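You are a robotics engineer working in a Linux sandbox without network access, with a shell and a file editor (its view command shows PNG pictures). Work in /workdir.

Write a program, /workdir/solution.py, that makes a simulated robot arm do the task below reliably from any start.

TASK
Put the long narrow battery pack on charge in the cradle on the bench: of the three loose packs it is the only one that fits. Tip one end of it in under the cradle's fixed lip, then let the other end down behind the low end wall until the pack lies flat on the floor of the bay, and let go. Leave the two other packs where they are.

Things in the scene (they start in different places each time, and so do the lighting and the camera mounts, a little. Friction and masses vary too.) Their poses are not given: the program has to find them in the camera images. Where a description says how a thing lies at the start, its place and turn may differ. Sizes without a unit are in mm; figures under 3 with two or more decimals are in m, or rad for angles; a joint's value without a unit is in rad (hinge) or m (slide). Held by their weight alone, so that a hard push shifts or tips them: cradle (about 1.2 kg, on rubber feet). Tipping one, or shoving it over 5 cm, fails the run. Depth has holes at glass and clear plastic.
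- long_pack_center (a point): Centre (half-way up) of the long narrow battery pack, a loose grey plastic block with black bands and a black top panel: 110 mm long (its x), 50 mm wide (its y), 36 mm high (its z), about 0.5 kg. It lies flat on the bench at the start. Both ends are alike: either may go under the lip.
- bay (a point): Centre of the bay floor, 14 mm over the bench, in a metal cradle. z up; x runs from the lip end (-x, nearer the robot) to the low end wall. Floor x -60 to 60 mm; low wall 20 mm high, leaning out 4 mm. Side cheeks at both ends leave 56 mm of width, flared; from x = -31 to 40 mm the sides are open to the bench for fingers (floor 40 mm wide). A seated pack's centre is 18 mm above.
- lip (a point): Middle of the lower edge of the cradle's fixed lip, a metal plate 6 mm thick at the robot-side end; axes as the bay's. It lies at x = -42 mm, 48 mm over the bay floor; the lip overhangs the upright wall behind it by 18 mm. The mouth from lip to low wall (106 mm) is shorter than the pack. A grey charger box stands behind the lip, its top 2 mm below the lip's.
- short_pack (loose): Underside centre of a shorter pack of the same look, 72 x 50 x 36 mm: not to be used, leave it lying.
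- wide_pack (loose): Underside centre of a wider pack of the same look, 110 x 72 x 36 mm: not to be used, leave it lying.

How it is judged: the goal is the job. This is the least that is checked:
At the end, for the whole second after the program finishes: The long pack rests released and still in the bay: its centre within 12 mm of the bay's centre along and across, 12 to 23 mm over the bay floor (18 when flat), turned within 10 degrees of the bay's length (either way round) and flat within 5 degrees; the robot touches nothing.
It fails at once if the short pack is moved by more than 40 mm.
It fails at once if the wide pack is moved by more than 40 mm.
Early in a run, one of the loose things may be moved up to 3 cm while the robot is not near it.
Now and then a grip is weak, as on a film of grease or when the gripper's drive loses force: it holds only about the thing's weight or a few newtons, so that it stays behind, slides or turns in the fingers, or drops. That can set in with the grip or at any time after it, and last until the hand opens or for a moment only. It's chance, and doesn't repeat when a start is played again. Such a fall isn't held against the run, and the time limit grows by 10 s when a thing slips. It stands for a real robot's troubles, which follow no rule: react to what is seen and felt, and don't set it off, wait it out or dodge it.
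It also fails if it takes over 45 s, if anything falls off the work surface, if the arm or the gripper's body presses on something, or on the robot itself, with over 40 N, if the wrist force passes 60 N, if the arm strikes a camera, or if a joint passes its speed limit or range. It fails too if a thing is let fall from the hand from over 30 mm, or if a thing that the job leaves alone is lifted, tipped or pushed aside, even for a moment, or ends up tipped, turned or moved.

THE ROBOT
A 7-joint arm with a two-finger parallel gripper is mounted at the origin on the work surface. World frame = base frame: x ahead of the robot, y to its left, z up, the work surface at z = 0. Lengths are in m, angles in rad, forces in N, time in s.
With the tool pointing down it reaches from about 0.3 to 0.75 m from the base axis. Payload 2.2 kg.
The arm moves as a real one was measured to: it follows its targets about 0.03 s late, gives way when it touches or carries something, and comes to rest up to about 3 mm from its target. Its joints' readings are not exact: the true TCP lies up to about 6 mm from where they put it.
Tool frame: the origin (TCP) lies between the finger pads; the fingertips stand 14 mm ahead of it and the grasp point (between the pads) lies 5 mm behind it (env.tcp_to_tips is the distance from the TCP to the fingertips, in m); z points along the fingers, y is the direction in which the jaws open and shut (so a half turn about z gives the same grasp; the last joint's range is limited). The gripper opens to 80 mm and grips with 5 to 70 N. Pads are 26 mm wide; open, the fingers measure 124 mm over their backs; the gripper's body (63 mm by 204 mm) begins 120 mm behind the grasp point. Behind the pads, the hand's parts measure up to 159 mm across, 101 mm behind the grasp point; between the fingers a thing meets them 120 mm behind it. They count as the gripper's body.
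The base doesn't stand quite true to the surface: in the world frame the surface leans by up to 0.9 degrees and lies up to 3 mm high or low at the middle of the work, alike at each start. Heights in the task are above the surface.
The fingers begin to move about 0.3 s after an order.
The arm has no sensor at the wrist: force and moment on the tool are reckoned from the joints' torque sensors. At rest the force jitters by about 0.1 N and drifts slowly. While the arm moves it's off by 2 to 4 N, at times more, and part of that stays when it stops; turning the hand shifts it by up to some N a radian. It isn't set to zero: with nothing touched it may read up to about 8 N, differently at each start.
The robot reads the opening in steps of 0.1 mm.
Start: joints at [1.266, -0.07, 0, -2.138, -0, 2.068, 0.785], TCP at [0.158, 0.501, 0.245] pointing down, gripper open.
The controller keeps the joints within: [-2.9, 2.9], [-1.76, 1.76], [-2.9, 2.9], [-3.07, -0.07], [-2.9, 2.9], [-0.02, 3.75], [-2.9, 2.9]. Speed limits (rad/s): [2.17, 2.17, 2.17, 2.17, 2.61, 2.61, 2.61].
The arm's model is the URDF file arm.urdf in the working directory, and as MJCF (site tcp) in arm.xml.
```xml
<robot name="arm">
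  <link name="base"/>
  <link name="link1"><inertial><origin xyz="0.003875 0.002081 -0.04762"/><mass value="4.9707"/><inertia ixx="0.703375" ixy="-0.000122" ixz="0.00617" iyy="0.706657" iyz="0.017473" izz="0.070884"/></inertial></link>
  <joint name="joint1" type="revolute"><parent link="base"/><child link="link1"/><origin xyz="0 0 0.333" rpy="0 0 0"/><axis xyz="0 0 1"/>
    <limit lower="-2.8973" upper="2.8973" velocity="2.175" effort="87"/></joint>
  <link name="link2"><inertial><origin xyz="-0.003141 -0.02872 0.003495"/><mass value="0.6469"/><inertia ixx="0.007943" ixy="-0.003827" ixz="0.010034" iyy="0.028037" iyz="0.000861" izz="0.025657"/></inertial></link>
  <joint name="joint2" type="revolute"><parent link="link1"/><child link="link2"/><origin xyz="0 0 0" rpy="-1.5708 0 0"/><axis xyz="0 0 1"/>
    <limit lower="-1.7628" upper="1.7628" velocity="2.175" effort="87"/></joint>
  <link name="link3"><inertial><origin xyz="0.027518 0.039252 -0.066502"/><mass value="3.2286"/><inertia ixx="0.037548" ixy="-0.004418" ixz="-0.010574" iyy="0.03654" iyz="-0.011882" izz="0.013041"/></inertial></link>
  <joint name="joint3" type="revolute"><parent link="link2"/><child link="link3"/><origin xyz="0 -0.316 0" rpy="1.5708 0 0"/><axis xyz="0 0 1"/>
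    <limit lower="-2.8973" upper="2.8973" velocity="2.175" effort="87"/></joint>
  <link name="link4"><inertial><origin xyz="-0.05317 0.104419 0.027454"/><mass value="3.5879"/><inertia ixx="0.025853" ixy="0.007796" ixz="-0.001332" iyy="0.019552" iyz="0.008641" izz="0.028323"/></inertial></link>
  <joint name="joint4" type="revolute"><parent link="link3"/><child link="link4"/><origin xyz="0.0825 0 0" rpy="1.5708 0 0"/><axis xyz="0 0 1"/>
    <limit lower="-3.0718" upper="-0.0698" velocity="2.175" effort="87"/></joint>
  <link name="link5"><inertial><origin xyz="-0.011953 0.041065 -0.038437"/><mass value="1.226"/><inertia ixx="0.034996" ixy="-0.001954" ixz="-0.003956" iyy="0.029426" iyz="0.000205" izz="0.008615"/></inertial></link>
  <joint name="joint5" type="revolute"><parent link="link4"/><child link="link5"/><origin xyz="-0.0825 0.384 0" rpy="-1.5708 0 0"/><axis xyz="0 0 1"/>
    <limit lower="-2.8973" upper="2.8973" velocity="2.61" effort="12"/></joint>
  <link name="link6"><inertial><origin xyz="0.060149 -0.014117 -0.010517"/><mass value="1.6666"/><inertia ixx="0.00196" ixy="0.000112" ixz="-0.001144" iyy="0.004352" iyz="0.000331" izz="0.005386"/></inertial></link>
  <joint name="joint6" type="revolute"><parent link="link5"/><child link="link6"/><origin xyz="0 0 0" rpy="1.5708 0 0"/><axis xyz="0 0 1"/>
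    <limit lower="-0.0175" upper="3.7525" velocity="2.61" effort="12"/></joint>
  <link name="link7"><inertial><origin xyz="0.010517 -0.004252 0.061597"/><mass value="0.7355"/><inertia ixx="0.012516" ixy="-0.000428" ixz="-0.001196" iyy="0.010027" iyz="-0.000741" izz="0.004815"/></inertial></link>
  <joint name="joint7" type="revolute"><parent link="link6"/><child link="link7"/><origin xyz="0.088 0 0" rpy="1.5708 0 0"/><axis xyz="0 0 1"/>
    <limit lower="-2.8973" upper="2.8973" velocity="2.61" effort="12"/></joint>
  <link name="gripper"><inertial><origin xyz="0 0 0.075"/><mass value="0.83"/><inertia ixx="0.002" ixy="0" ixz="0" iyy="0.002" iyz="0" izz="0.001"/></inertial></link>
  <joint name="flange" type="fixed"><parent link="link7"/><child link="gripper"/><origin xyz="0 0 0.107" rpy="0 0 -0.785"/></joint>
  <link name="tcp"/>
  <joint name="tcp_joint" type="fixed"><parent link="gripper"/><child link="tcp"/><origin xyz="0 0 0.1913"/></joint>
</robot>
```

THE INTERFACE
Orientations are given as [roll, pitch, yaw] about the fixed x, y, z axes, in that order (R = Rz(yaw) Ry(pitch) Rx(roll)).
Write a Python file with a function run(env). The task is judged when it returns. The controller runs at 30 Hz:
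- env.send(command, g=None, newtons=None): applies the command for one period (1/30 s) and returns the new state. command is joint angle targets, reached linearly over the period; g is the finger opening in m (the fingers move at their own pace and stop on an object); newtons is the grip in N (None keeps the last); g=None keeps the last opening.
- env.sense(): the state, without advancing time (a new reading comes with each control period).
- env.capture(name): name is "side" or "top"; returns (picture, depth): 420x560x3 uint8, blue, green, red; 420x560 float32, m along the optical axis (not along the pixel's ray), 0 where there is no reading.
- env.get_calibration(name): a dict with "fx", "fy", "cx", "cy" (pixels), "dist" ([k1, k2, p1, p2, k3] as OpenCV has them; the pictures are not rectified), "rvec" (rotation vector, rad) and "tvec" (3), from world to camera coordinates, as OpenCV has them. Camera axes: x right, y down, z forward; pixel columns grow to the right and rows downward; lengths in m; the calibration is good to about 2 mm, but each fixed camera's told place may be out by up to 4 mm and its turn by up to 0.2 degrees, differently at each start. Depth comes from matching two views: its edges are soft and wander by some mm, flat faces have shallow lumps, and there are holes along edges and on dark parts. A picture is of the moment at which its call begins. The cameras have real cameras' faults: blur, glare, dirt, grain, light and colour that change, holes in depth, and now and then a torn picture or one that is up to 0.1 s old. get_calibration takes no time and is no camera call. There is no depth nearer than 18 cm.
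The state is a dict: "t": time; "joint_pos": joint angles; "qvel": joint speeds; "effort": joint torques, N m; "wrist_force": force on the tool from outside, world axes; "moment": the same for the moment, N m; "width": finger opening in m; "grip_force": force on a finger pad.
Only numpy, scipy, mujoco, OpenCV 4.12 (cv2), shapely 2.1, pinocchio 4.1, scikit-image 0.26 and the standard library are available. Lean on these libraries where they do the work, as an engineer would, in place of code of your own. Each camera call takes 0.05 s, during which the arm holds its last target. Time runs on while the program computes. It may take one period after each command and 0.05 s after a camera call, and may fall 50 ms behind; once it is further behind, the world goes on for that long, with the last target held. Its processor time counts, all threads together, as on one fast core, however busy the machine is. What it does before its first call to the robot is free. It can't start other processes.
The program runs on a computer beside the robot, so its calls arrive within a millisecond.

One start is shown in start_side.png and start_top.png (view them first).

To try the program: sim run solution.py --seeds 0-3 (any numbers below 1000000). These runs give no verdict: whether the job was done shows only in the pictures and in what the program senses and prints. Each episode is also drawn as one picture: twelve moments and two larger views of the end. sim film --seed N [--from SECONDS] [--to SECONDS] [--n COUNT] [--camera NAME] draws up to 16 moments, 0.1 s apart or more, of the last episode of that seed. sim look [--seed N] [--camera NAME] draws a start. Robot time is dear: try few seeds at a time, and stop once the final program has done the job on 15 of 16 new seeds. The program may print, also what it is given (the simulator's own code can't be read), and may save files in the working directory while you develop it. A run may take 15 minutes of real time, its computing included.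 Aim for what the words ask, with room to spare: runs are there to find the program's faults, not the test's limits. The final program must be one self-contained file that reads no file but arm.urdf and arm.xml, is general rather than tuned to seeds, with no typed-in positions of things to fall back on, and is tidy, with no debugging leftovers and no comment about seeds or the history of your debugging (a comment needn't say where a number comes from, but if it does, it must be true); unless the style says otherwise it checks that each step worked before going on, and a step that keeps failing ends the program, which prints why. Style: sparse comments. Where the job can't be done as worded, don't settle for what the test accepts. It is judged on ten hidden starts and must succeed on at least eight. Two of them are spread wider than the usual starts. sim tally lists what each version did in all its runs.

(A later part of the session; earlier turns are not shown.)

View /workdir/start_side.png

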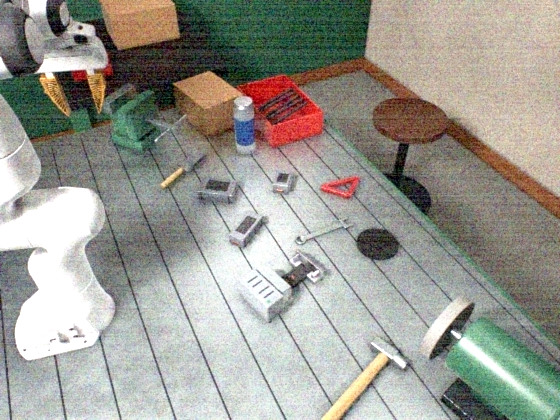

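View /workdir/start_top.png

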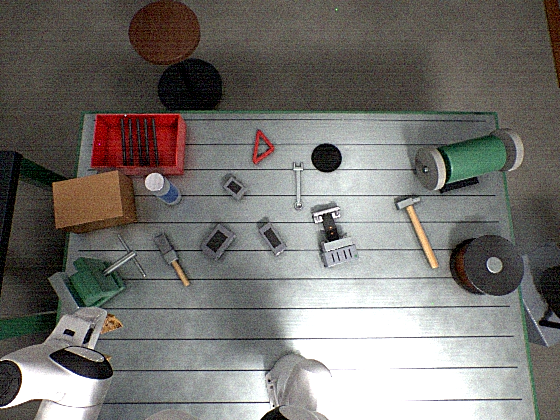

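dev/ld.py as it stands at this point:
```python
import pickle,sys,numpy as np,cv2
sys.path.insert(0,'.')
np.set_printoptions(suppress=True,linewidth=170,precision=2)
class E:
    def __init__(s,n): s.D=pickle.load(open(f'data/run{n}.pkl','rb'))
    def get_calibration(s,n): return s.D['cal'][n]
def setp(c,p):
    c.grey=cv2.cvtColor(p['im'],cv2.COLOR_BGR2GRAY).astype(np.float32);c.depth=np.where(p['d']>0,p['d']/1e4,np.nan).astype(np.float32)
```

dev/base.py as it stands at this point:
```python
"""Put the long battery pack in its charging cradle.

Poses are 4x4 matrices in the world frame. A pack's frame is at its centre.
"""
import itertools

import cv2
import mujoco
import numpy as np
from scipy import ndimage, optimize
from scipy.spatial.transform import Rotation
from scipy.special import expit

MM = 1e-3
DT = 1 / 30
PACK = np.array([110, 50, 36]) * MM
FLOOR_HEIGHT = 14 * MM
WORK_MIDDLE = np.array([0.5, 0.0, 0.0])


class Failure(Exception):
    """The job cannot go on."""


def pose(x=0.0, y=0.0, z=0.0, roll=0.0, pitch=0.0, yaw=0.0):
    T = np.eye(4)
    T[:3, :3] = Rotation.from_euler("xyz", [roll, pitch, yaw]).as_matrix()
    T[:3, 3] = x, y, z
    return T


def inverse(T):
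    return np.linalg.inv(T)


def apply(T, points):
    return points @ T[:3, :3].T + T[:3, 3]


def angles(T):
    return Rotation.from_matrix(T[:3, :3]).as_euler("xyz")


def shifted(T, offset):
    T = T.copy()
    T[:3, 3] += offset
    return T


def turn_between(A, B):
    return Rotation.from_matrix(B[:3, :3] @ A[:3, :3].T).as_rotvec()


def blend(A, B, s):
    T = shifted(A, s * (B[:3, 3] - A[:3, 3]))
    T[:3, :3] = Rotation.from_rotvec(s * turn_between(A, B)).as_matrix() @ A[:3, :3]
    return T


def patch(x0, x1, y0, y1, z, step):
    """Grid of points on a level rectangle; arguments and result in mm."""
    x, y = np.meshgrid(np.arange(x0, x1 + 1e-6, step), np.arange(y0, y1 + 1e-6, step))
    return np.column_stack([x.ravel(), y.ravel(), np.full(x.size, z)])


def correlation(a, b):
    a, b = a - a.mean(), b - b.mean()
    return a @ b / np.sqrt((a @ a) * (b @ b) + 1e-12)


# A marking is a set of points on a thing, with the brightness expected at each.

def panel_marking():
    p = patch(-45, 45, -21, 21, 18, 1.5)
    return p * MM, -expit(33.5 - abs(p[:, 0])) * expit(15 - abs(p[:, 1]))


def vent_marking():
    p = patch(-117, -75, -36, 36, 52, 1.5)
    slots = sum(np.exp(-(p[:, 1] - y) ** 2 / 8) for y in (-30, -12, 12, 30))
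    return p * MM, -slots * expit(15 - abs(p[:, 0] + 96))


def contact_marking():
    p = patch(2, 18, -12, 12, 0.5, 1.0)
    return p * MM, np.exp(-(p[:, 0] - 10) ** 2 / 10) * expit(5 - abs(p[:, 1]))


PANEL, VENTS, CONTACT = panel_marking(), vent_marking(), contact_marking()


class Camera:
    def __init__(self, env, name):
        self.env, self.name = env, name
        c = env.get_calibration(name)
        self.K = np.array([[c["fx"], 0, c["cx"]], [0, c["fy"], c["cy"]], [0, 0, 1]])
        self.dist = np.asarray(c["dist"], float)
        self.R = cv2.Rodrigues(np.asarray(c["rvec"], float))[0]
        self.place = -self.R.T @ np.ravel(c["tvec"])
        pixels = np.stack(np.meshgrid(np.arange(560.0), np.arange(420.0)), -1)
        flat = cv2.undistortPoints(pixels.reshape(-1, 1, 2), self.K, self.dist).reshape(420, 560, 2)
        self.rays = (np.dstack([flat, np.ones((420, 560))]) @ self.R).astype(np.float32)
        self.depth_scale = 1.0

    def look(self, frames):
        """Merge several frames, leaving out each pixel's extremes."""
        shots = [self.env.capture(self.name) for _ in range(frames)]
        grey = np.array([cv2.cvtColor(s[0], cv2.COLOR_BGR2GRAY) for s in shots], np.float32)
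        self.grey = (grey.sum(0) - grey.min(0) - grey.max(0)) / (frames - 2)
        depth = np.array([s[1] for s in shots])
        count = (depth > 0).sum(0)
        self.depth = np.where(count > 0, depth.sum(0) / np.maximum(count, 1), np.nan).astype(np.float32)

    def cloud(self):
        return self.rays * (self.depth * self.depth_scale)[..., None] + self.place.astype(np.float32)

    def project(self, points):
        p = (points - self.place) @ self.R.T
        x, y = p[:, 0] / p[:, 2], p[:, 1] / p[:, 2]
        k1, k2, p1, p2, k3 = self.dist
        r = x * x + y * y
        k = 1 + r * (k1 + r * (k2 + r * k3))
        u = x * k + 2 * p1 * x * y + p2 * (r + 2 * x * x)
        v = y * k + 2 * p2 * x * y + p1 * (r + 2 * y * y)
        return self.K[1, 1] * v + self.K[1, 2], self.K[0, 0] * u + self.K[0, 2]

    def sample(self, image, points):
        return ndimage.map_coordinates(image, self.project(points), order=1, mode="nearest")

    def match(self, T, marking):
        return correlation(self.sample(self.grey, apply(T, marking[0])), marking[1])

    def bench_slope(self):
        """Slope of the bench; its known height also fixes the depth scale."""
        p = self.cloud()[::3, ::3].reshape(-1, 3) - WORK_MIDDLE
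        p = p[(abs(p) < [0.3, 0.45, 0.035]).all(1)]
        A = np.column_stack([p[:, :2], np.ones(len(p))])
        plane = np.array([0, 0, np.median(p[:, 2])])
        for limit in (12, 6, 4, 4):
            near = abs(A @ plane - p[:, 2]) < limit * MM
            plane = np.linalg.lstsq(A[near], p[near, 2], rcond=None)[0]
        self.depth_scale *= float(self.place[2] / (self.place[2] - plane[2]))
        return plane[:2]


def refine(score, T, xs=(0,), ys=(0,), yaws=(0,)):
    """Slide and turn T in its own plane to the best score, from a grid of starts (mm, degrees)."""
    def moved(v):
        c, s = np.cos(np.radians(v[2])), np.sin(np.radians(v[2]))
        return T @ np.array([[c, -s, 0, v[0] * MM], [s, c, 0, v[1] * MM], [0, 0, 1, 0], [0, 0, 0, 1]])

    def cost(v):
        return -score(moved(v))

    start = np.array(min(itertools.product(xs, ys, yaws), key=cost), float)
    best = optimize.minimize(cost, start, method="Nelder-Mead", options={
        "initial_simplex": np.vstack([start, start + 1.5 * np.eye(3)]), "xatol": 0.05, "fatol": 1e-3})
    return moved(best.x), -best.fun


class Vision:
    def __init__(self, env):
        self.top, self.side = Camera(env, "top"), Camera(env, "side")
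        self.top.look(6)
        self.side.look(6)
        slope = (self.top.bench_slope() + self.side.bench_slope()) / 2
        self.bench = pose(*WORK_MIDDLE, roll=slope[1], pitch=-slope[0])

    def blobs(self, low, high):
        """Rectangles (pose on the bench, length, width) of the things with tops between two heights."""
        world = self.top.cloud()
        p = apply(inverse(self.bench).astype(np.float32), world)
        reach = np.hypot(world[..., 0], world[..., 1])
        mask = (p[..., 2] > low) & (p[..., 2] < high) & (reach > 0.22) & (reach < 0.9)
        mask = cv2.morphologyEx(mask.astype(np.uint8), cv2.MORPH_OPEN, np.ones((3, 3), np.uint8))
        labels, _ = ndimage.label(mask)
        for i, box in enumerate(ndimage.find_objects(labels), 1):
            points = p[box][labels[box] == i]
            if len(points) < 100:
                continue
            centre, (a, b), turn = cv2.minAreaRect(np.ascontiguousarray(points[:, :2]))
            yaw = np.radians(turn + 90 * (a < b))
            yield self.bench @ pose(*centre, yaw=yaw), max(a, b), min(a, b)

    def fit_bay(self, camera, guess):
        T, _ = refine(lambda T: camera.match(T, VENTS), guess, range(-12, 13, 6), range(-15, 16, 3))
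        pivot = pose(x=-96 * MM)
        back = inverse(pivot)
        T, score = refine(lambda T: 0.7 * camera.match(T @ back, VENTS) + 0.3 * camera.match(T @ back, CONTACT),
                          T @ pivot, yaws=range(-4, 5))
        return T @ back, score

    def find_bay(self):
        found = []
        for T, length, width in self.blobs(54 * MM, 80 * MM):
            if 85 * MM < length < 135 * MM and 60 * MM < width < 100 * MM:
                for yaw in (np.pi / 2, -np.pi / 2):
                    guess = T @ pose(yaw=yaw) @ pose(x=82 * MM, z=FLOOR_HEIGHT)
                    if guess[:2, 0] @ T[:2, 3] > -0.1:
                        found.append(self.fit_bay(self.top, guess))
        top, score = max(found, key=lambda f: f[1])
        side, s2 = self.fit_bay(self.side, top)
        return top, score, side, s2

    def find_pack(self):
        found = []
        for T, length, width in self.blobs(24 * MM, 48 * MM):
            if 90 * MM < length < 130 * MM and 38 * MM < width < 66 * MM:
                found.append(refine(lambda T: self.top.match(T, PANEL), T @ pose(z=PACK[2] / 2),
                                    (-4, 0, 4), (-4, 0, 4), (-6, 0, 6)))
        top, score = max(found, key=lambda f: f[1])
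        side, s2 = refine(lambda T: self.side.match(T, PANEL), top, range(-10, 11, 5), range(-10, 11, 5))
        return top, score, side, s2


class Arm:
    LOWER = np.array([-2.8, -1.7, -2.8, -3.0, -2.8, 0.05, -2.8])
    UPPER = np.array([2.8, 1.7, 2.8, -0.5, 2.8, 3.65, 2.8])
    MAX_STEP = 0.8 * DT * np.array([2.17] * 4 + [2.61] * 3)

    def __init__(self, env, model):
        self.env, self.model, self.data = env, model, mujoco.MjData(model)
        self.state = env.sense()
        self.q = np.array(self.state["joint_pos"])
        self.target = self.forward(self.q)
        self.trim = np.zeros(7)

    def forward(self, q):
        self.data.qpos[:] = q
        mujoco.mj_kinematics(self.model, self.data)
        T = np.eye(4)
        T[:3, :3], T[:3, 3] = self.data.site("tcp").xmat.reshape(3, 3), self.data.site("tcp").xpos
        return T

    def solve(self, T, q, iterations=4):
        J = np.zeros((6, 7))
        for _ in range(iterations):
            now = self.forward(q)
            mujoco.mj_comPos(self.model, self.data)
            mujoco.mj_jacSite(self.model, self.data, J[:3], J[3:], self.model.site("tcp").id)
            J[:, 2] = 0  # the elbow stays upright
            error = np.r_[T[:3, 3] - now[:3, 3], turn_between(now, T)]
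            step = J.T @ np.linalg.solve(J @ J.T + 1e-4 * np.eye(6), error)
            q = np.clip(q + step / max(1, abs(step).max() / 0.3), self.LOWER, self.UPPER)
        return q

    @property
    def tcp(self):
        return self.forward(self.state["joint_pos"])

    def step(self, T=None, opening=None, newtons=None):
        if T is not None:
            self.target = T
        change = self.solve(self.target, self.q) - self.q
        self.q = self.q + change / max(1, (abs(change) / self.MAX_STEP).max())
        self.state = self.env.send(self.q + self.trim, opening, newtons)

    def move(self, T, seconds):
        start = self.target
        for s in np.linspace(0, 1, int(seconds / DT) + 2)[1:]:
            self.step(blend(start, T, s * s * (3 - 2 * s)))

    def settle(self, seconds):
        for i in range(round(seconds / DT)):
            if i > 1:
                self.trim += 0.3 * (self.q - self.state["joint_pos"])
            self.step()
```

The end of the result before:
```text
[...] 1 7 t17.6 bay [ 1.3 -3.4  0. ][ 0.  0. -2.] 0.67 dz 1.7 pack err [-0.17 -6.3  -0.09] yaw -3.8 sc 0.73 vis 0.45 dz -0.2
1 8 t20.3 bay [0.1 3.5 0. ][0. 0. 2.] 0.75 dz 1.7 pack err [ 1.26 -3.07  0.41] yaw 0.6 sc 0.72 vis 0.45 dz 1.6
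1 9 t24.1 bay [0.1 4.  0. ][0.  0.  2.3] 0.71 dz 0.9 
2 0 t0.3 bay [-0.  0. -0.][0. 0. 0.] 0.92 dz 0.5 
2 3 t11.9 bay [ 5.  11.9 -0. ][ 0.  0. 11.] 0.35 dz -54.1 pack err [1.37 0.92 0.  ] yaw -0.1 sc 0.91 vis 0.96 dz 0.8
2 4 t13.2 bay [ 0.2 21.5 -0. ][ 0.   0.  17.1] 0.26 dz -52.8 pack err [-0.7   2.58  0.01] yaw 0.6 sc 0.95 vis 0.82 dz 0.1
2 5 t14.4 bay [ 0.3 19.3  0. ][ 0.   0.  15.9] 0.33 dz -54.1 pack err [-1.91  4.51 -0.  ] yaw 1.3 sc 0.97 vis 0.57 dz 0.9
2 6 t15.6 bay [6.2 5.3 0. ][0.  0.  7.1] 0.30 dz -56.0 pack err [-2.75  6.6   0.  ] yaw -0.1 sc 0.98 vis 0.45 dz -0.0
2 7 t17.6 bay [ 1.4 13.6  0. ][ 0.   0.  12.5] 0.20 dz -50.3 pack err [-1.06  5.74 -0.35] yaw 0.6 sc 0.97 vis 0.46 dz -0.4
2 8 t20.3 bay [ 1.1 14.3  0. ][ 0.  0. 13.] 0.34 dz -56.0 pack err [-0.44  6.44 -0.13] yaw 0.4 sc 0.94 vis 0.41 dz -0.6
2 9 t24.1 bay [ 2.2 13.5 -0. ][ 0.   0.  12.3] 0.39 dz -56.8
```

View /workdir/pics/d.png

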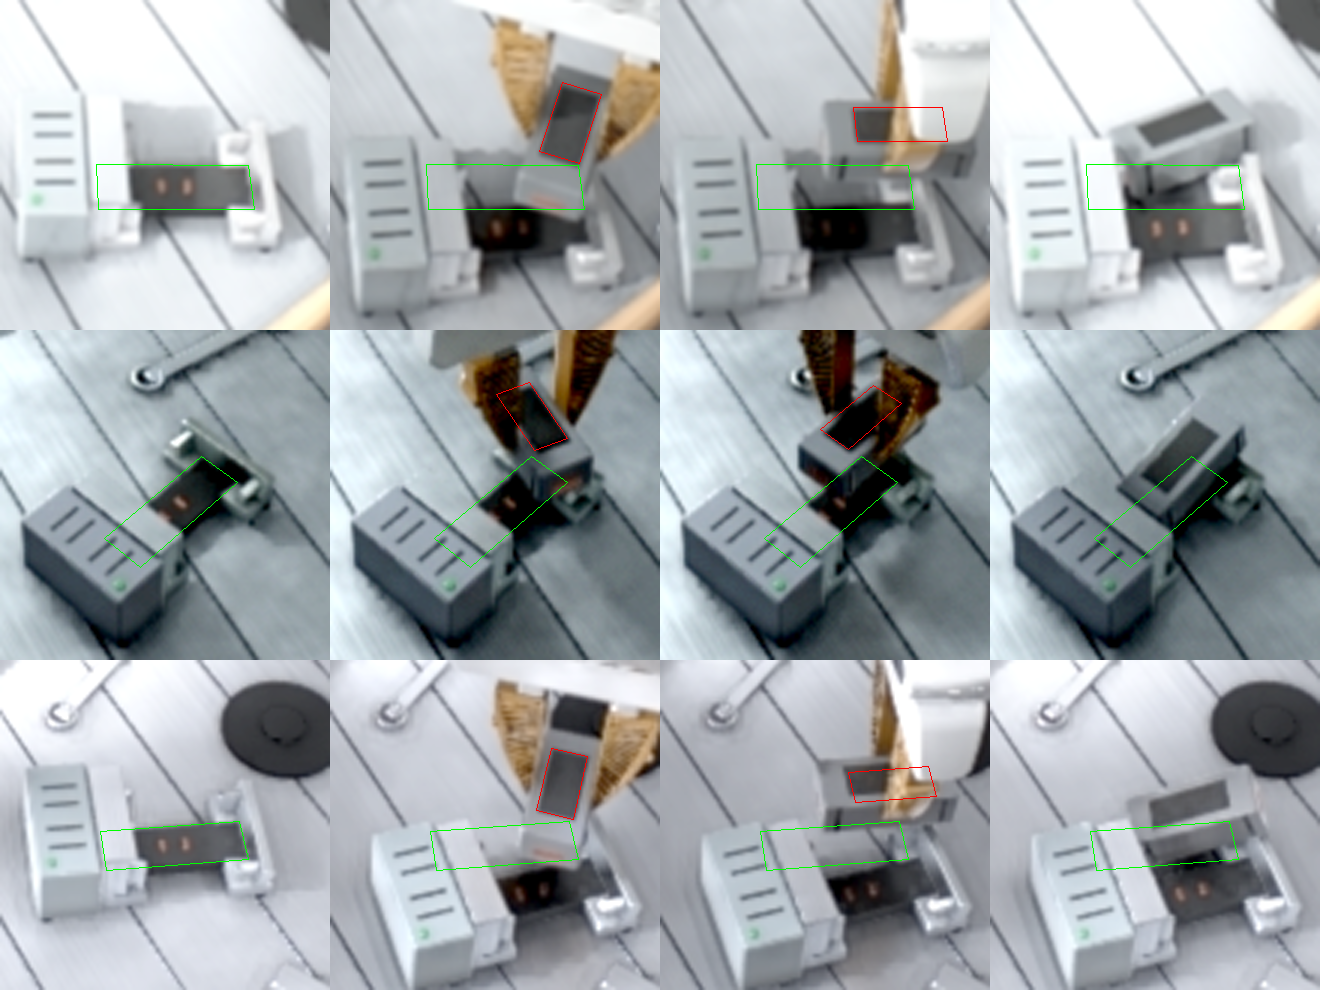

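```bash
cd /workdir; cat > dev/mk.py <<'EOF'
s=open('dev/base.py').read()
head=s[:s.index("def correlation")]
head=head.replace('''Poses are 4x4 matrices in the world frame. A pack's frame is at its centre.
''','''Depth finds the pack and the cradle; their markings give the exact poses. Over the bay the side
camera measures the held pack against the cradle, which cancels the camera's and the arm's errors,
and a touch on the floor gives the height. After a mishap the pack is set down and picked up anew.

Poses are 4x4 matrices in the world frame. A pack's frame is at its centre.
''').replace('''WORK_MIDDLE = np.array([0.5, 0.0, 0.0])
''','''LIP_X = -42 * MM
VENTS_X = -96 * MM
WORK_MIDDLE = np.array([0.5, 0.0, 0.0])
UP = np.array([0.0, 0.0, 1.0])
TILT = np.radians(19)
GRIP_FORCE = 65
CARRY_CLEARANCE = 25 * MM
ATTEMPTS = 5
LAST_START = 42
''').replace('''cannot go on."""
''','''cannot go on."""


class Retry(Exception):
    """A step did not work; look again and start over."""
''')
cam=s[s.index("class Camera"):s.index("class Vision")]
cam=cam.replace('''Merge several frames, leaving out each pixel's extremes."""''','''Merge several frames into a depth image and a picture with its lighting evened out."""''')
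cam=cam.replace('''        self.grey = (grey.sum(0) - grey.min(0) - grey.max(0)) / (frames - 2)
''','''        grey = (grey.sum(0) - grey.min(0) - grey.max(0)) / (frames - 2) + 5
        self.grey = grey / cv2.GaussianBlur(grey, (0, 0), 4)
''')
cam=cam.replace('''        x, y = p[:, 0] / p[:, 2], p[:, 1] / p[:, 2]''','''        x, y = p[..., 0] / p[..., 2], p[..., 1] / p[..., 2]''')
cam=cam.replace('''    def bench_slope''','''    def rise(self, points):
        """Height of what is seen along each point's ray, above that point."""
        expected = (points - self.place) @ self.R[2]
        seen = self.sample(self.depth, points) * self.depth_scale
        return (1 - seen / expected) * (self.place[2] - points[:, 2])

    def in_view(self, T, marking):
        """The part of a marking that nothing hides."""
        points = apply(T, marking[0])
        hidden = np.zeros(len(points), bool)
        for margin in np.vstack([self.R[:2], -self.R[:2]]) * 3 * MM:
            hidden |= ~(self.rise(points + margin) < 12 * MM)
        return marking[0][~hidden], marking[1][~hidden]

    def top_rise(self, T):
        """How far the visible top of a pack lies above where pose T puts it."""
        rise = self.rise(apply(T, TOP_FACE))
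        rise = rise[rise < 8 * MM]
        return np.median(rise) if len(rise) > 0.15 * len(TOP_FACE) else 0.0

    def bench_slope''')
marks='''def correlation(a, b):
    if len(b) < 20:
        return 0.0
    a, b = a - a.mean(-1, keepdims=True), b - b.mean()
    return a @ b / np.sqrt((a * a).sum(-1) * (b @ b) + 1e-12)


# A marking is a set of points on a thing, with the brightness expected at each.

def panel_marking(step):
    p = patch(-42, 42, -21, 21, 18, step)
    inside = np.minimum(33.5 - abs(p[:, 0]), 15 - abs(p[:, 1]))
    return p[inside < 8] * MM, -expit(inside[inside < 8])


def vent_marking():
    p = patch(-21, 21, -36, 36, 52, 1.5)
    slots = sum(np.exp(-(p[:, 1] - y) ** 2 / 8) for y in (-30, -12, 12, 30))
    return p * MM + [VENTS_X, 0, 0], -slots * expit(15 - abs(p[:, 0]))


def contact_marking():
    p = patch(2, 18, -12, 12, 0.5, 1.0)
    return p * MM, np.exp(-(p[:, 0] - 10) ** 2 / 10) * expit(5 - abs(p[:, 1]))


def floor_edge_marking(side):
    p = patch(-6, 33, 14, 26, 0, 1.5)
    return p * [1, side, 1] * MM, expit(p[:, 1] - 20)


PANEL, COARSE_PANEL = panel_marking(1.5), panel_marking(6)
VENTS, CONTACT = vent_marking(), contact_marking()
TOP_FACE = patch(-48, 48, -16, 16, 18, 4) * MM
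FLANK = patch(-24, 24, 34, 34, 18, 4) * MM


'''
rest='''class Vision:
    def __init__(self, env):
        self.top, self.side = self.cameras = Camera(env, "top"), Camera(env, "side")
        self.bench = None

    def survey(self):
        """Look with both cameras while the arm is out of the way; return the bay and the long pack."""
        for camera in self.cameras:
            camera.look(6)
        if self.bench is None:
            slope = (self.top.bench_slope() + self.side.bench_slope()) / 2
            self.bench = pose(*WORK_MIDDLE, roll=slope[1], pitch=-slope[0])
        self.cloud = self.top.cloud()
        self.heights = self.height(self.cloud)
        self.side_heights = self.height(self.side.cloud())
        self.obstacles = self.cloud[(self.heights > 10 * MM) & (self.heights < 0.21)]
        return self.find_bay(), self.find_pack()

    def height(self, points):
        return (points - self.bench[:3, 3]) @ self.bench[:3, 2]

    def slab(self, low, high):
        """Pixels of the top picture that are within reach and between two heights."""
        reach = np.hypot(self.cloud[..., 0], self.cloud[..., 1])
        mask = (self.heights > low) & (self.heights < high) & (reach > 0.22) & (reach < 0.88)
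        return cv2.morphologyEx(mask.astype(np.uint8), cv2.MORPH_CLOSE, np.ones((3, 3), np.uint8))

    @staticmethod
    def fit_bay(camera, guess):
        to_vents, back = pose(x=VENTS_X), pose(x=-VENTS_X)
        far_edge = floor_edge_marking(-np.sign(apply(inverse(guess), camera.place)[1]))
        parts = (0.6, VENTS), (0.15, CONTACT), (0.25, far_edge)
        T, _ = refine(lambda T: camera.match(T @ back, VENTS), guess @ to_vents,
                      range(-12, 13, 6), range(-15, 16, 3), (-6, 0, 6))
        T, score = refine(lambda T: sum(w * camera.match(T @ back, m) for w, m in parts), T, yaws=range(-3, 4))
        return T @ back, score

    def find_bay(self):
        mask = cv2.morphologyEx(self.slab(56 * MM, 78 * MM), cv2.MORPH_OPEN, disk(9).astype(np.uint8))
        labels, count = ndimage.label(mask)
        best, best_score = None, 0.55
        for label in range(1, count + 1):
            points = self.cloud[labels == label]
            if len(points) > 2000:
                continue
            x, y, _ = np.nanmean(points, 0)
            box = self.bench @ pose(x - WORK_MIDDLE[0], y, FLOOR_HEIGHT, yaw=np.arctan2(y, x))
            to_bay = pose(x=82 * MM)
            box, _ = refine(lambda T: self.top.match(T @ to_bay, VENTS), box,
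                            (-16, -8, 0, 8), range(-6, 7, 3), range(-84, 85, 7))
            T, score = self.fit_bay(self.top, box @ to_bay)
            if score > best_score:
                best, best_score = T, score
        if best is None:
            raise Retry("the cradle is not seen")
        other, score = self.fit_bay(self.side, best)
        if score < 0.55:
            raise Retry("the side camera does not confirm the cradle")
        half_gap = (other - best)[:3, 3] / 2
        self.top.place += half_gap  # from here on the cameras agree at the bay
        self.side.place -= half_gap
        return blend(best, other, 0.5)

    def panel_candidates(self):
        """Level poses, on raised faces, that look most like the long pack's panel."""
        room = cv2.distanceTransform(self.slab(22 * MM, 115 * MM), cv2.DIST_L2, 3)
        centres = self.cloud[::2, ::2][room[::2, ::2] > 5] - UP * PACK[2] / 2
        centres = centres[np.isfinite(centres[:, 0])]
        yaws = np.radians(np.arange(0, 180, 15))
        points, shade = COARSE_PANEL
        scores = np.array([
            correlation(self.top.sample(self.top.grey, centres[:, None] + apply(pose(yaw=yaw), points)), shade)
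            for yaw in yaws])
        for _ in range(6):
            turn, i = np.unravel_index(scores.argmax(), scores.shape)
            yield pose(*centres[i], yaw=yaws[turn])
            scores[:, np.linalg.norm(centres - centres[i], axis=1) < 25 * MM] = -1

    def fit_tilt(self, T):
        """Lay T's top face into the plane that the depth shows there."""
        rise = self.top.rise(apply(T, TOP_FACE))
        A = np.column_stack([TOP_FACE[:, :2], np.ones(len(rise))])
        use = np.isfinite(rise) & (abs(TOP_FACE[:, 0]) < 33 * MM)
        for _ in range(3):
            plane = np.linalg.lstsq(A[use], rise[use], rcond=None)[0]
            use = abs(A @ plane - rise) < 4 * MM
        return T @ pose(z=plane[2], roll=np.arctan(plane[1]), pitch=-np.arctan(plane[0]))

    def fit_raised(self, T):
        """Fit all six freedoms of a pack that is not flat on the bench."""
        views = [(camera, camera.in_view(T, PANEL)) for camera in self.cameras]

        def moved(v):
            return T @ pose(*v[:3] * MM, *np.radians(v[3:]))

        def cost(v):
            M = moved(v)
            return sum(np.fmin((camera.rise(apply(M, TOP_FACE)) / (8 * MM)) ** 2, 1).mean() / 2
                       - camera.match(M, panel) for camera, panel in views)

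        return moved(minimise(cost, np.zeros(6)).x)

    def has_long_outline(self, T):
        covered = np.mean(~(self.top.rise(apply(T, TOP_FACE)) < -10 * MM))
        narrow = min(np.mean(~(abs(self.top.rise(apply(T, FLANK * [1, side, 1]))) < 8 * MM)) for side in (1, -1))
        return covered > 0.88 and narrow > 0.4

    def find_pack(self):
        best, best_score = None, 0.7
        for T in self.panel_candidates():
            T, score = refine(lambda T: self.top.match(T, PANEL), self.fit_tilt(T), (-3, 0, 3), (-3, 0, 3), (-5, 0, 5))
            if score < 0.55:
                continue
            T = self.fit_tilt(T)
            on_bench = inverse(self.bench) @ T
            if abs(on_bench[2, 3] - PACK[2] / 2) < 5 * MM and on_bench[2, 2] > np.cos(np.radians(12)):
                T = self.bench @ pose(*on_bench[:2, 3], PACK[2] / 2, yaw=angles(on_bench)[2])
            else:
                T = self.fit_raised(T)
            top, top_score = self.fit_panel(self.top, T)
            side, side_score = self.fit_panel(self.side, T)
            score = (top_score + side_score) / 2
            if score > best_score and self.has_long_outline(top):
                best, best_score = blend(top, side, 0.5 if side_score > 0.7 else 0), score
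        if best is None:
            raise Retry("the long pack is not seen lying panel up")
        return best if best[:2, 0] @ best[:2, 3] > 0 else best @ pose(yaw=np.pi)

    @staticmethod
    def fit_panel(camera, T):
        panel = camera.in_view(T, PANEL)
        return refine(lambda T: camera.match(T, panel), T, (-4, 0, 4), (-4, 0, 4))

    def check_unmoved(self, pack):
        """With the hand over the pack, make sure that it and its neighbours lie as surveyed."""
        self.side.look(4)
        cloud = self.side.cloud()
        heights = self.height(cloud)
        tall = ndimage.binary_dilation(~(np.maximum(heights, self.side_heights) < 80 * MM), iterations=4)
        near = np.linalg.norm(cloud - pack[:3, 3], axis=-1) < 0.11
        changed = ndimage.binary_erosion((abs(heights - self.side_heights) > 15 * MM) & near & ~tall)
        seen, score = self.fit_panel(self.side, pack)
        if changed.sum() > 8 or (score > 0.7 and distance(seen, pack) > 4 * MM):
            raise Retry("something on the bench has moved")

    def check_bay(self, bay):
        vents = self.side.in_view(bay, VENTS)
        if len(vents[0]) < 0.5 * len(VENTS[0]):
            return
        seen, score = refine(lambda T: self.side.match(T, vents), bay)
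        if score < 0.5 or distance(seen @ pose(x=VENTS_X), bay @ pose(x=VENTS_X)) > 3 * MM:
            raise Retry("the cradle has moved")

    def view_held(self, expected):
        self.side.look(5)
        return copy.copy(self.side), expected

    @staticmethod
    def held_offset(views, bay):
        """Level shift from where the arm believes the pack to be to where the side camera sees it."""
        def offset(v):
            return bay[:3, :2] @ v * MM

        def cost(v):
            scores = [camera.match(shifted(T, offset(v)), panel) for (camera, T), panel in zip(views, panels)]
            return -np.average(scores, weights=[len(panel[0]) + 1 for panel in panels])

        shift = np.zeros(2)
        for starts in (range(-15, 16, 3), (0,)):
            panels = [camera.in_view(shifted(T, offset(shift)), PANEL) for camera, T in views]
            best = minimise(cost, min((shift + v for v in itertools.product(starts, starts)), key=cost))
            shift = best.x
        return offset(shift), -best.fun


'''
a=cam.index("def refine")
cam=cam[:a]+'''def minimise(cost, start):
    simplex = np.vstack([start, start + 1.5 * np.eye(len(start))])
    return optimize.minimize(cost, start, method="Nelder-Mead",
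                             options={"initial_simplex": simplex, "xatol": 0.1, "fatol": 1e-3, "maxfev": 300})


'''+cam[a:cam.index("    start = np.array(min(")]+'''    best = minimise(cost, np.array(min(itertools.product(xs, ys, yaws), key=cost), float))
    return moved(best.x), -best.fun


'''
head=head.replace("import itertools","import copy\nimport itertools").replace("import expit\n","import expit\nfrom skimage.morphology import disk\n").replace("def turn_between",'''def distance(A, B):
    return np.linalg.norm(A[:3, 3] - B[:3, 3])


def turn_between''')
arm=s[s.index("class Arm"):s.index("    def step(")].replace("np.zeros(7)\n","np.zeros(7)\n        self.forces = [self.state[\"wrist_force\"]]\n        self.holding = False\n")
arm+='''    def force(self, periods=2):
        return np.mean(self.forces[-periods:], axis=0)

    def step(self, T=None, opening=None):
        if T is not None:
            self.target = T
        change = self.solve(self.target, self.q) - self.q
        self.q = self.q + change / max(1, (abs(change) / self.MAX_STEP).max())
        self.state = self.env.send(self.q + self.trim, opening, GRIP_FORCE)
        self.forces.append(self.state["wrist_force"])
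        if self.holding and self.state["width"] < PACK[1] - 8 * MM:
            self.holding = False
            raise Retry("the pack slipped out of the fingers")

    def follow(self, path, seconds, limit=np.inf):
        """Ease along path(0..1); stop and return False if the force changes by more than the limit."""
        rest = self.force(4)
        for s in np.linspace(0, 1, int(seconds / DT) + 2)[1:]:
            self.step(path(s * s * (3 - 2 * s)))
            if np.linalg.norm(self.force() - rest) > limit:
                return False
        return True

    def move(self, T, seconds, limit=np.inf):
        start = self.target
        return self.follow(lambda s: blend(start, T, s), seconds, limit)

    def travel(self, T, speed=0.45):
        """Free move that keeps near the higher end's height for most of the way."""
        start = self.target
        low, high = sorted((start, T), key=lambda P: P[2, 3])
        corner = shifted(low, UP * (high[2, 3] - low[2, 3]))
        seconds = 0.4 + max(distance(start, T) / speed, np.linalg.norm(turn_between(start, T)) / 1.4)
        self.follow(lambda s: blend(blend(start, corner, s), blend(corner, T, s), s), seconds)

    def settle(self, seconds):
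        """Hold still and trim out the sag."""
        for i in range(round(seconds / DT)):
            if i > 1:
                self.trim = np.clip(self.trim + 0.25 * (self.q - self.state["joint_pos"]), -0.02, 0.02)
            self.step()

    def touch_down(self, depth, speed, newtons):
        """Go down until something bears the given force; False if nothing does within the depth."""
        for i in range(round(depth / (speed * DT))):
            self.step(shifted(self.target, -UP * speed * DT))
            if i <= 5:  # the joints' friction takes a moment to reverse
                rest = self.force(3)[2]
            elif self.force()[2] - rest > newtons:
                return True
        return False

    def close(self):
        self.step(opening=0.0)
        widths = []
        for i in range(45):
            self.step()
            widths.append(self.state["width"])
            if i > 14 and np.ptp(widths[-4:]) < 0.15 * MM:
                break
        if abs(widths[-1] - PACK[1]) > 5 * MM:
            raise Retry(f"the fingers closed to {widths[-1] / MM:.0f} mm, not on the pack")
        self.holding = True

    def open(self, opening):
        self.holding = False
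        self.step(opening=opening)
        for _ in range(45):
            if self.state["width"] > opening - 2 * MM:
                return
            self.step()
        raise Failure("the gripper does not open")


def tipped(nose_x, heel_z, tilt):
    """Pack pose in the bay from its low end: the x of the upper edge and the z of the lower edge."""
    heel_x = nose_x + PACK[2] * np.sin(tilt)
    return pose(heel_x, 0, heel_z, pitch=-tilt) @ pose(PACK[0] / 2, 0, PACK[2] / 2)


def is_seated(bay, pack):
    T = inverse(bay) @ pack
    placed = abs(T[:3, 3] - UP * PACK[2] / 2) < np.array([8, 5, 4]) * MM
    return placed.all() and abs(T[0, 0]) > np.cos(np.radians(5)) and T[2, 2] > np.cos(np.radians(5))


class Job:
    OVER_BAY = pose(x=40 * MM, z=63 * MM)
    MOUTH_X = LIP_X + 8 * MM
    TUCKED_X = -55 * MM
    SKIM = 3.5 * MM

    def __init__(self, env, model):
        self.arm, self.vision = Arm(env, model), Vision(env)
        self.lookout = self.arm.target
        self.bay = None
        self.grip = np.eye(4)  # the tool in the pack's frame
        self.offset = np.zeros(3)  # at the bay: place as seen minus place as the arm has it
        self.nudge = np.zeros(3)
        self.opening = 78 * MM

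    def hand_for(self, in_bay):
        return shifted(self.bay @ in_bay, -self.offset) @ self.grip

    def held_pose(self):
        return self.arm.tcp @ inverse(self.grip)

    def choose_grip(self, pack):
        """Grip near the middle, opening no wider than the neighbours allow."""
        raised = self.vision.height(pack[:3, 3]) > PACK[2] / 2 + 3 * MM
        z = (10 if raised else 4) * MM
        p = apply(inverse(pack), self.vision.obstacles)
        p = p[(p[:, 2] > z - 10 * MM) & (abs(p[:, 1]) > 38 * MM)]

        def gap(x):
            beside = np.sort(abs(p[abs(p[:, 0] - x) < 18 * MM, 1])) - PACK[1] / 2
            return min(beside[2], 50 * MM) if len(beside) > 2 else 50 * MM

        x = max((0, 8 * MM, -8 * MM), key=lambda x: min(gap(x), 36 * MM) - 0.3 * abs(x))
        self.opening = PACK[1] + np.clip(gap(x) - 16 * MM, 16 * MM, 28 * MM)
        return pose(x=x, z=z, roll=np.pi)

    def pick(self, pack):
        arm = self.arm
        aim = shifted(pack, self.nudge - self.offset * (distance(pack, self.bay) < 0.15))
        grasp = aim @ self.choose_grip(pack)
        if distance(arm.forward(arm.solve(grasp, arm.q, 40)), grasp) > 2 * MM:
            raise Failure("the long pack is out of reach")
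        arm.step(opening=self.opening)
        arm.travel(grasp @ pose(z=-0.10))
        arm.settle(0.3)
        self.vision.check_unmoved(pack)
        self.vision.check_bay(self.bay)
        arm.move(grasp @ pose(z=-40 * MM), 0.5)
        arm.settle(0.2)
        moment = arm.state["moment"]
        if not arm.move(grasp, 0.8, limit=10):
            struck_side = np.sign((arm.state["moment"] - moment) @ pack[:3, 0])
            self.nudge += 5 * MM * struck_side * pack[:3, 1]
            arm.move(grasp @ pose(z=-40 * MM), 0.4)
            raise Retry("a finger met something on the way down")
        arm.close()
        grip = inverse(aim) @ arm.tcp
        self.grip = pose(x=grip[0, 3], z=grip[2, 3], roll=np.pi)
        if arm.state["grip_force"] < GRIP_FORCE / 3:
            raise Retry("the grip is weak")

    def carry_height(self, start, end):
        """Height of the pack's centre that clears everything under the way."""
        points = self.vision.obstacles
        points = points[(abs(apply(inverse(start), points)[:, :2]) > PACK[:2] / 2 + 12 * MM).any(1)]
        top = self.bay[2, 3]
        for s in np.linspace(0, 1, 20):
            under = (abs(apply(inverse(blend(start, end, s)), points)[:, :2]) < 68 * MM).all(1)
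            top = points[under, 2].max(initial=top)
        return max(top + CARRY_CLEARANCE + PACK[2] / 2, end[2, 3], start[2, 3] + 30 * MM)

    def carry(self, pack):
        arm = self.arm
        nose = apply(inverse(self.bay) @ pack, PACK / 2 * [-1, 0, 1])
        if abs(nose[0] - self.TUCKED_X) < 17 * MM and abs(nose[1]) < 15 * MM and nose[2] < 50 * MM:
            arm.move(self.hand_for(tipped(nose[0], self.SKIM, TILT)), 0.6, limit=20)
            arm.move(self.hand_for(tipped(self.MOUTH_X, self.SKIM, TILT)), 0.6, limit=20)
        over = self.bay @ self.OVER_BAY
        height = self.carry_height(pack, over)
        lift = height - pack[2, 3]
        if not arm.move(shifted(arm.target, UP * lift), 0.5 + lift / 0.2, limit=22):
            arm.touch_down(lift, 0.04, 25)
            raise Retry("the pack is caught")
        self.vision.side.look(3)
        if self.vision.side.top_rise(self.held_pose()) < -8 * MM:
            arm.touch_down(lift, 0.05, 6)
            raise Retry("the pack slid in the fingers as it was lifted")
        goal = self.hand_for(self.OVER_BAY)
        arm.travel(shifted(goal, UP * (height - over[2, 3])), speed=0.35)
        if height > over[2, 3]:
            arm.move(goal, 0.2 + (height - over[2, 3]) / 0.12)

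    def align(self):
        """Measure the held pack against the bay, tilt it, and stand its low end on the floor."""
        arm, vision = self.arm, self.vision
        arm.settle(0.35)
        views = [vision.view_held(self.held_pose())]
        arm.move(self.hand_for(tipped(self.MOUTH_X + 12 * MM, 26 * MM, TILT)), 0.7)
        arm.settle(0.25)
        views.append(vision.view_held(self.held_pose()))
        offset, score = vision.held_offset(views, self.bay)
        sag = -np.mean([camera.top_rise(shifted(T, offset)) for camera, T in views])
        sight = self.bay[:3, 3] - vision.side.place
        sight /= sight[2]  # along this line the camera cannot tell where the pack is
        seen, slid = score > 0.6, sag > 7 * MM
        if seen:
            self.offset = offset - sight * sag * slid
        touched = not arm.move(self.hand_for(tipped(self.MOUTH_X + 2 * MM, 9 * MM, TILT)), 0.6, limit=8)
        touched = touched or arm.touch_down(18 * MM, 0.015, 3.5)
        in_bay = inverse(self.bay) @ shifted(self.held_pose(), self.offset)
        early = apply(in_bay, PACK / 2 * [-1, 0, -1])[2]
        if not seen or slid or not touched or abs(early) > 5 * MM:
            arm.touch_down(8 * MM, 0.02, 4)
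            raise Retry("the pack is not where it should be in the fingers")
        self.offset -= sight * early

    def insert(self):
        arm = self.arm
        arm.move(self.hand_for(tipped(self.MOUTH_X, self.SKIM, TILT)), 0.35)
        arm.settle(0.25)
        if not arm.move(self.hand_for(tipped(self.TUCKED_X, self.SKIM, TILT)), 0.9, limit=9):
            raise Retry("the pack does not go under the lip")
        if not arm.follow(lambda s: self.hand_for(tipped(self.TUCKED_X, self.SKIM, (1 - s) * TILT)), 1.2, limit=11):
            raise Retry("the pack does not go down behind the low wall")
        arm.move(self.hand_for(tipped(self.TUCKED_X, -3 * MM, 0)), 0.4, limit=8)

    def let_go(self):
        arm = self.arm
        if self.vision.height(arm.target[:3, 3]) < 0.115 or arm.holding:
            if arm.state["width"] > PACK[1] - 8 * MM:
                arm.open(min(self.opening, 70 * MM))
            arm.move(arm.target @ pose(z=-0.10), 0.7)

    def looks_seated(self):
        side = self.vision.side
        side.look(5)
        self.vision.check_bay(self.bay)
        pack, score = self.vision.fit_panel(side, self.bay @ pose(z=PACK[2] / 2))
        return score > 0.75 and abs(side.top_rise(pack)) < 4 * MM and is_seated(self.bay, pack)

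    def attempt(self):
        self.bay, pack = self.vision.survey()
        if is_seated(self.bay, pack):
            return
        self.pick(pack)
        self.carry(pack)
        self.align()
        self.insert()
        self.let_go()
        if not self.looks_seated():
            raise Retry("the pack does not look seated")

    def run(self):
        for _ in range(ATTEMPTS):
            try:
                return self.attempt()
            except Retry as trouble:
                reason = str(trouble)
            print(f"{self.arm.state['t']:.1f} s: {reason}")
            self.let_go()
            if self.arm.state["t"] > LAST_START:
                raise Failure(f"no time for another try: {reason}")
            if self.bay is not None:  # the lengthwise part belonged to the grip just given up
                self.offset = self.bay[:3, 1] * (self.offset @ self.bay[:3, 1])
            self.arm.travel(self.lookout, speed=0.55)
        raise Failure(f"still failing after {ATTEMPTS} tries: {reason}")


def run(env):
    cv2.setNumThreads(1)
    model = mujoco.MjModel.from_xml_path("arm.xml")
    try:
        Job(env, model).run()
        print("The long pack is seated in the cradle.")
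    except Failure as failure:
        print(f"Stopped: {failure}")
'''
open('solution.py','w').write(head+marks+cam+rest+arm)
EOF
python dev/mk.py
cat > dev/t1.py <<'E'
from ld import *
import time
from solution import *
def fmt(T): return str(np.round(T[:3,3]*1e3,1))+str(np.degrees(angles(T)).round(1))
class G:
    def __init__(s,n): s.D=pickle.load(open(f'data/s{n}.pkl','rb'));s.i=0
    def get_calibration(s,n): return s.D['cal'][n]
    def capture(s,n): s.i+=1; return s.D[n][s.i%8]
class L(E):
    k=-1
    def capture(s,n):
        P=s.D['pics'];i=[i for i,p in enumerate(P) if p['n']=='top'][s.k];p=P[i+(n=='side')];return p['im'],(p['d']/1e4).astype(np.float32)
def wrap(n):
    f=getattr(Vision,n)
    def g(c,T):
        r=f(c,T);print('    ',n,c.name,fmt(r[0]),'%.2f'%r[1]);return r
    setattr(Vision,n,staticmethod(g))
wrap('fit_bay');wrap('fit_panel')
def go(e):
    v=Vision(e);t=time.process_time()
    try: b,p=v.survey();print(fmt(b),fmt(p),fmt(inverse(b)@p),time.process_time()-t)
    except Retry as r: print(r)
    return v
if __name__=='__main__':
  for e in [G(i) for i in range(6)]+[L(i) for i in range(3)]: go(e)
E
OMP_NUM_THREADS=1 python dev/t1.py
```

```text
     fit_bay top [ 541.8 -285.9   15. ][  0.2  -0.6 -25. ] 0.96
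     fit_bay side [ 536.4 -289.9   14.9][  0.2  -0.6 -25.8] 0.96
     fit_panel top [441.  208.7  17. ][-0.6  0.1 91.1] 0.92
     fit_panel side [440.6 207.8  17. ][-0.6  0.1 91.5] 0.97
     fit_panel top [455.8  50.4  17.4][ -0.4   0.5 129.7] 0.66
     fit_panel side [457.8  52.6  17.4][ -0.4   0.5 137.3] 0.72
     fit_panel top [ 470.  -234.8   48.8][  6.3   1.6 155.4] 0.55
     fit_panel side [ 470.4 -234.1   48.7][  6.3   1.6 155.1] 0.49
     fit_panel top [662.5 153.3  19.5][-0.6 -0.3 55.4] 0.57
     fit_panel side [659.8 152.4  19.5][-0.6 -0.2 58.5] 0.46
     fit_panel top [636.1 148.6  19.2][ -0.3   0.6 144.8] 0.62
     fit_panel side [636.3 150.6  19.2][ -0.3   0.6 145.5] 0.63
[ 539.1 -287.9   14.9][  0.2  -0.6 -25.4] [440.8 208.2  17. ][-0.6  0.1 91.3] [-301.7  405.9    4. ][  0.    0.  116.7] 0.546180761
     fit_bay top [ 524.4 -151.1   14.6][-0.3 -0.6 17. ] 0.77
     fit_bay side [ 527.2 -161.4   14.7][-0.3 -0.6 17.2] 0.92
     fit_panel top [470.6 172.4  17.3][-0.3 -0.6 17.4] 0.90
     fit_panel side [470.6 169.1  17.3][-0.3 -0.6 17.1] 0.83
     fit_panel top [651.8 201.2  19.3][-0.3 -0.6 12. ] 0.64
     fit_panel side [650.2 198.2  19.3][-0.3 -0.6 11.1] 0.58
     fit_panel top [476.4 287.5  17.1][-0.1 -0.7  1.5] 0.72
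     fit_panel side [476.7 281.5  17.1][-0.1 -0.7  0.5] 0.74
     fit_panel top [470.6 172.4  17.3][-0.3 -0.6 17.4] 0.90
     fit_panel side [470.6 169.2  17.3][-0.3 -0.6 17.2] 0.83
[ 525.8 -156.3   14.6][-0.3 -0.6 17.1] [470.6 170.8  17.3][-0.3 -0.6 17.3] [ 43.4 328.8   4. ][-0.   0.   0.2] 0.40583962500000004
     fit_bay top [ 584.1 -202.4   16. ][  0.2  -1.  -21.5] 0.93
     fit_bay side [ 583.  -200.9   16. ][  0.2  -1.  -22.3] 0.92
     fit_panel top [386.3 377.2  14.9][-0.8 -0.6 41.6] 0.94
     fit_panel side [386.5 377.3  14.9][-0.8 -0.6 41.4] 0.94
     fit_panel top [643.  176.   19.9][ -0.5   0.9 141. ] 0.68
     fit_panel side [641.4 180.8  19.9][ -0.4   0.9 147.3] 0.72
     fit_panel top [489.1  94.7  17.5][-0.5 -0.9 17.1] 0.73
     fit_panel side [488.7  95.2  17.5][-0.4 -0.9 16.7] 0.73
     fit_panel top [624.1 190.6  19.5][ -0.4   0.9 143.8] 0.69
     fit_panel side [625.5 191.3  19.6][ -0.4   0.9 144.8] 0.72
[ 583.6 -201.7   16. ][  0.2  -1.  -21.9] [386.4 377.2  14.9][-0.8 -0.6 41.5] [-398.5  463.9    4. ][ 0.   0.  63.3] 0.38894040799999985
     fit_bay top [ 516.7 -145.4   15.2][-0.4 -0.8  1. ] 0.89
     fit_bay side [ 515.7 -148.    15.2][-0.4 -0.8  0.1] 0.93
     fit_panel top [693.6 141.6  19.9][-0.4 -0.8  2.1] 0.95
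     fit_panel side [691.3 140.9  19.8][-0.4 -0.8  1.4] 0.92
     fit_panel top [441.1 227.1  15.7][-0.5 -0.7 12.4] 0.68
     fit_panel side [442.7 225.8  15.7][-0.6 -0.7 13.2] 0.64
     fit_panel top [407.   90.9  16.1][-0.8 -0.4 37.5] 0.70
     fit_panel side [407.5  91.5  16.1][-0.8 -0.4 36.9] 0.69
     fit_panel top [ 437.7 -701.9   65.8][ 52.7 -24.1  88.3] 0.43
     fit_panel side [ 457.8 -687.9   44.1][ 49.6 -31.5  95.1] 0.36
     fit_panel top [464.7 232.3  16. ][-0.5 -0.7 12.8] 0.68
     fit_panel side [459.6 230.3  15.9][-0.6 -0.7 13.9] 0.63
[ 516.2 -146.7   15.2][-0.4 -0.8  0.6] [692.5 141.2  19.8][-0.4 -0.8  1.7] [179.1 286.2   4. ][0.  0.  1.2] 0.49196275700000003
     fit_bay top [ 661.5 -210.9   16.6][  0.1  -0.7 -22.4] 0.94
     fit_bay side [ 663.2 -211.3   16.6][  0.1  -0.7 -22.2] 0.88
     fit_panel top [562.8  87.1  18.5][-0.7 -0.1 70.6] 0.94
     fit_panel side [560.2  86.9  18.5][-0.7 -0.1 70.8] 0.94
     fit_panel top [758.8 215.3  19.1][ -0.5   1.2 162.5] 0.72
     fit_panel side [757.4 217.5  19. ][ -0.5   1.2 162.1] 0.58
     fit_panel top [500.4 269.3  17.2][ -0.    0.7 164.2] 0.71
     fit_panel side [497.4 270.8  17.2][ -0.    0.7 164.2] 0.72
     fit_panel top [551.5 584.3  41.7][56.8 15.6 16.8] 0.63
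     fit_panel side [545.4 582.6  43.8][55.1 23.  11.5] 0.48
[ 662.3 -211.1   16.6][  0.1  -0.7 -22.3] [561.5  87.   18.5][-0.7 -0.1 70.7] [-206.6  237.4    4. ][ 0.   0.  93.1] 0.6223876480000001
     fit_bay top [ 532.5 -237.    15.1][  0.   -0.8 -12.9] 0.93
     fit_bay side [ 534.  -237.8   15.1][  0.   -0.8 -13. ] 0.95
     fit_panel top [492.  179.7  17.4][ -0.5   0.6 130.6] 0.95
     fit_panel side [490.7 181.1  17.4][ -0.5   0.6 131.7] 0.94
     fit_panel top [668.4 176.2  19.8][-0.3 -0.7 13.7] 0.70
     fit_panel side [668.6 179.5  19.8][-0.3 -0.7 13.4] 0.66
     fit_panel top [436.6  68.1  16.9][ -0.    0.8 167. ] 0.70
     fit_panel side [435.7  68.7  16.9][ -0.    0.8 166.1] 0.65
     fit_panel top [459.4  63.   17.3][ -0.    0.8 168. ] 0.72
     fit_panel side [457.6  63.3  17.2][ -0.    0.8 167.1] 0.69
[ 533.2 -237.4   15.1][  0.   -0.8 -13. ] [491.4 180.4  17.4][  0.5  -0.6 -48.8] [-134.5  397.8    4. ][  0.    0.  -35.9] 0.4060432669999998
     fit_bay top [ 527.2 -319.6   15. ][  0.1  -0.7 -21. ] 0.94
     fit_bay side [ 518.5 -328.    14.9][  0.2  -0.7 -24.9] 0.63
     fit_panel top [ 568.2 -266.2   28.1][-20.2  -0.4  -2.7] 0.95
     fit_panel side [ 570.8 -261.    26.1][-20.2  -0.6  -3.1] 0.94
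     fit_panel top [ 447.8 -275.5   50.3][  5.9  -1.2 153.6] 0.56
     fit_panel side [ 453.  -270.6   49.5][  5.7  -1.9 160.8] 0.53
     fit_panel top [643.1 158.6  19.4][ -0.3   0.6 145.9] 0.68
     fit_panel side [643.6 160.9  19.4][ -0.3   0.6 145.3] 0.73
     fit_panel top [ 281.2 -689.3   74.4][-55.1 -18.8  91.4] 0.52
     fit_panel side [ 283.7 -692.1   77.1][-56.4 -12.   96.2] -0.06
     fit_panel top [ 434.5 -673.3   75.2][58.4 -5.3 97.3] 0.47
     fit_panel side [ 431.9 -677.2   79.9][ 57.4 -14.4 103. ] 0.42
[ 522.9 -323.8   14.9][  0.2  -0.7 -22.9] [ 569.5 -263.6   27.1][-20.2  -0.5  -2.9] [19.6 73.7 11.7][-20.1   0.2  20.1] 0.7340974320000004
     fit_bay top [ 525.1 -150.8   14.6][-0.3 -0.6 17. ] 0.77
     fit_bay side [ 525.9 -157.5   14.6][-0.3 -0.6 19.6] 0.58
     fit_panel top [ 549.9 -140.5   43.9][ -1.8 -14.9  19. ] 0.92
     fit_panel side [ 551.7 -143.3   44.2][ -1.8 -14.9  18.7] 0.84
     fit_panel top [650.9 203.   19.3][-0.3 -0.6 12. ] 0.64
     fit_panel side [651.3 196.4  19.3][-0.3 -0.6 11.2] 0.57
     fit_panel top [483.  264.5  61.2][10.3 46.4 80.9] 0.57
     fit_panel side [490.2 308.6  14.2][-3.1 47.2 62.7] 0.21
     fit_panel top [599.2 599.4  26.2][21.  -2.5  7.4] 0.00
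     fit_panel side [599.2 599.4  26.2][21.  -2.5  7.4] 0.00
[ 525.5 -154.2   14.6][-0.3 -0.6 18.3] [ 550.8 -141.9   44.1][ -1.8 -14.9  18.8] [28.2  3.5 29.2][ -1.5 -14.3   0.4] 0.5662085780000004
     fit_bay top [ 580.3 -252.9   16.2][  0.   -1.  -10.9] 0.92
     fit_bay side [ 580.1 -238.9   16.1][-0.1 -1.  -4.4] 0.75
     fit_panel top [ 613.1 -199.4   34.4][  6.9  22.8 155.2] 0.85
     fit_panel side [ 613.1 -205.7   36.2][  7.8  22.5 157.5] 0.91
     fit_panel top [643.4 182.3  19.9][ -0.5   0.9 140.6] 0.68
     fit_panel side [641.  174.8  19.9][ -0.4   0.9 147.8] 0.72
     fit_panel top [ 501.8 -209.7   45.6][  0.3   7.1 172.7] 0.58
     fit_panel side [ 501.4 -217.7   45.7][ -0.3   7.1 168.1] 0.57
[ 580.2 -245.9   16.2][-0.  -1.  -7.7] [ 613.1 -202.6   35.3][ -7.3 -22.7 -23.7] [27.1 47.3 18.7][ -7.6 -21.7 -15.9] 0.541764154
```

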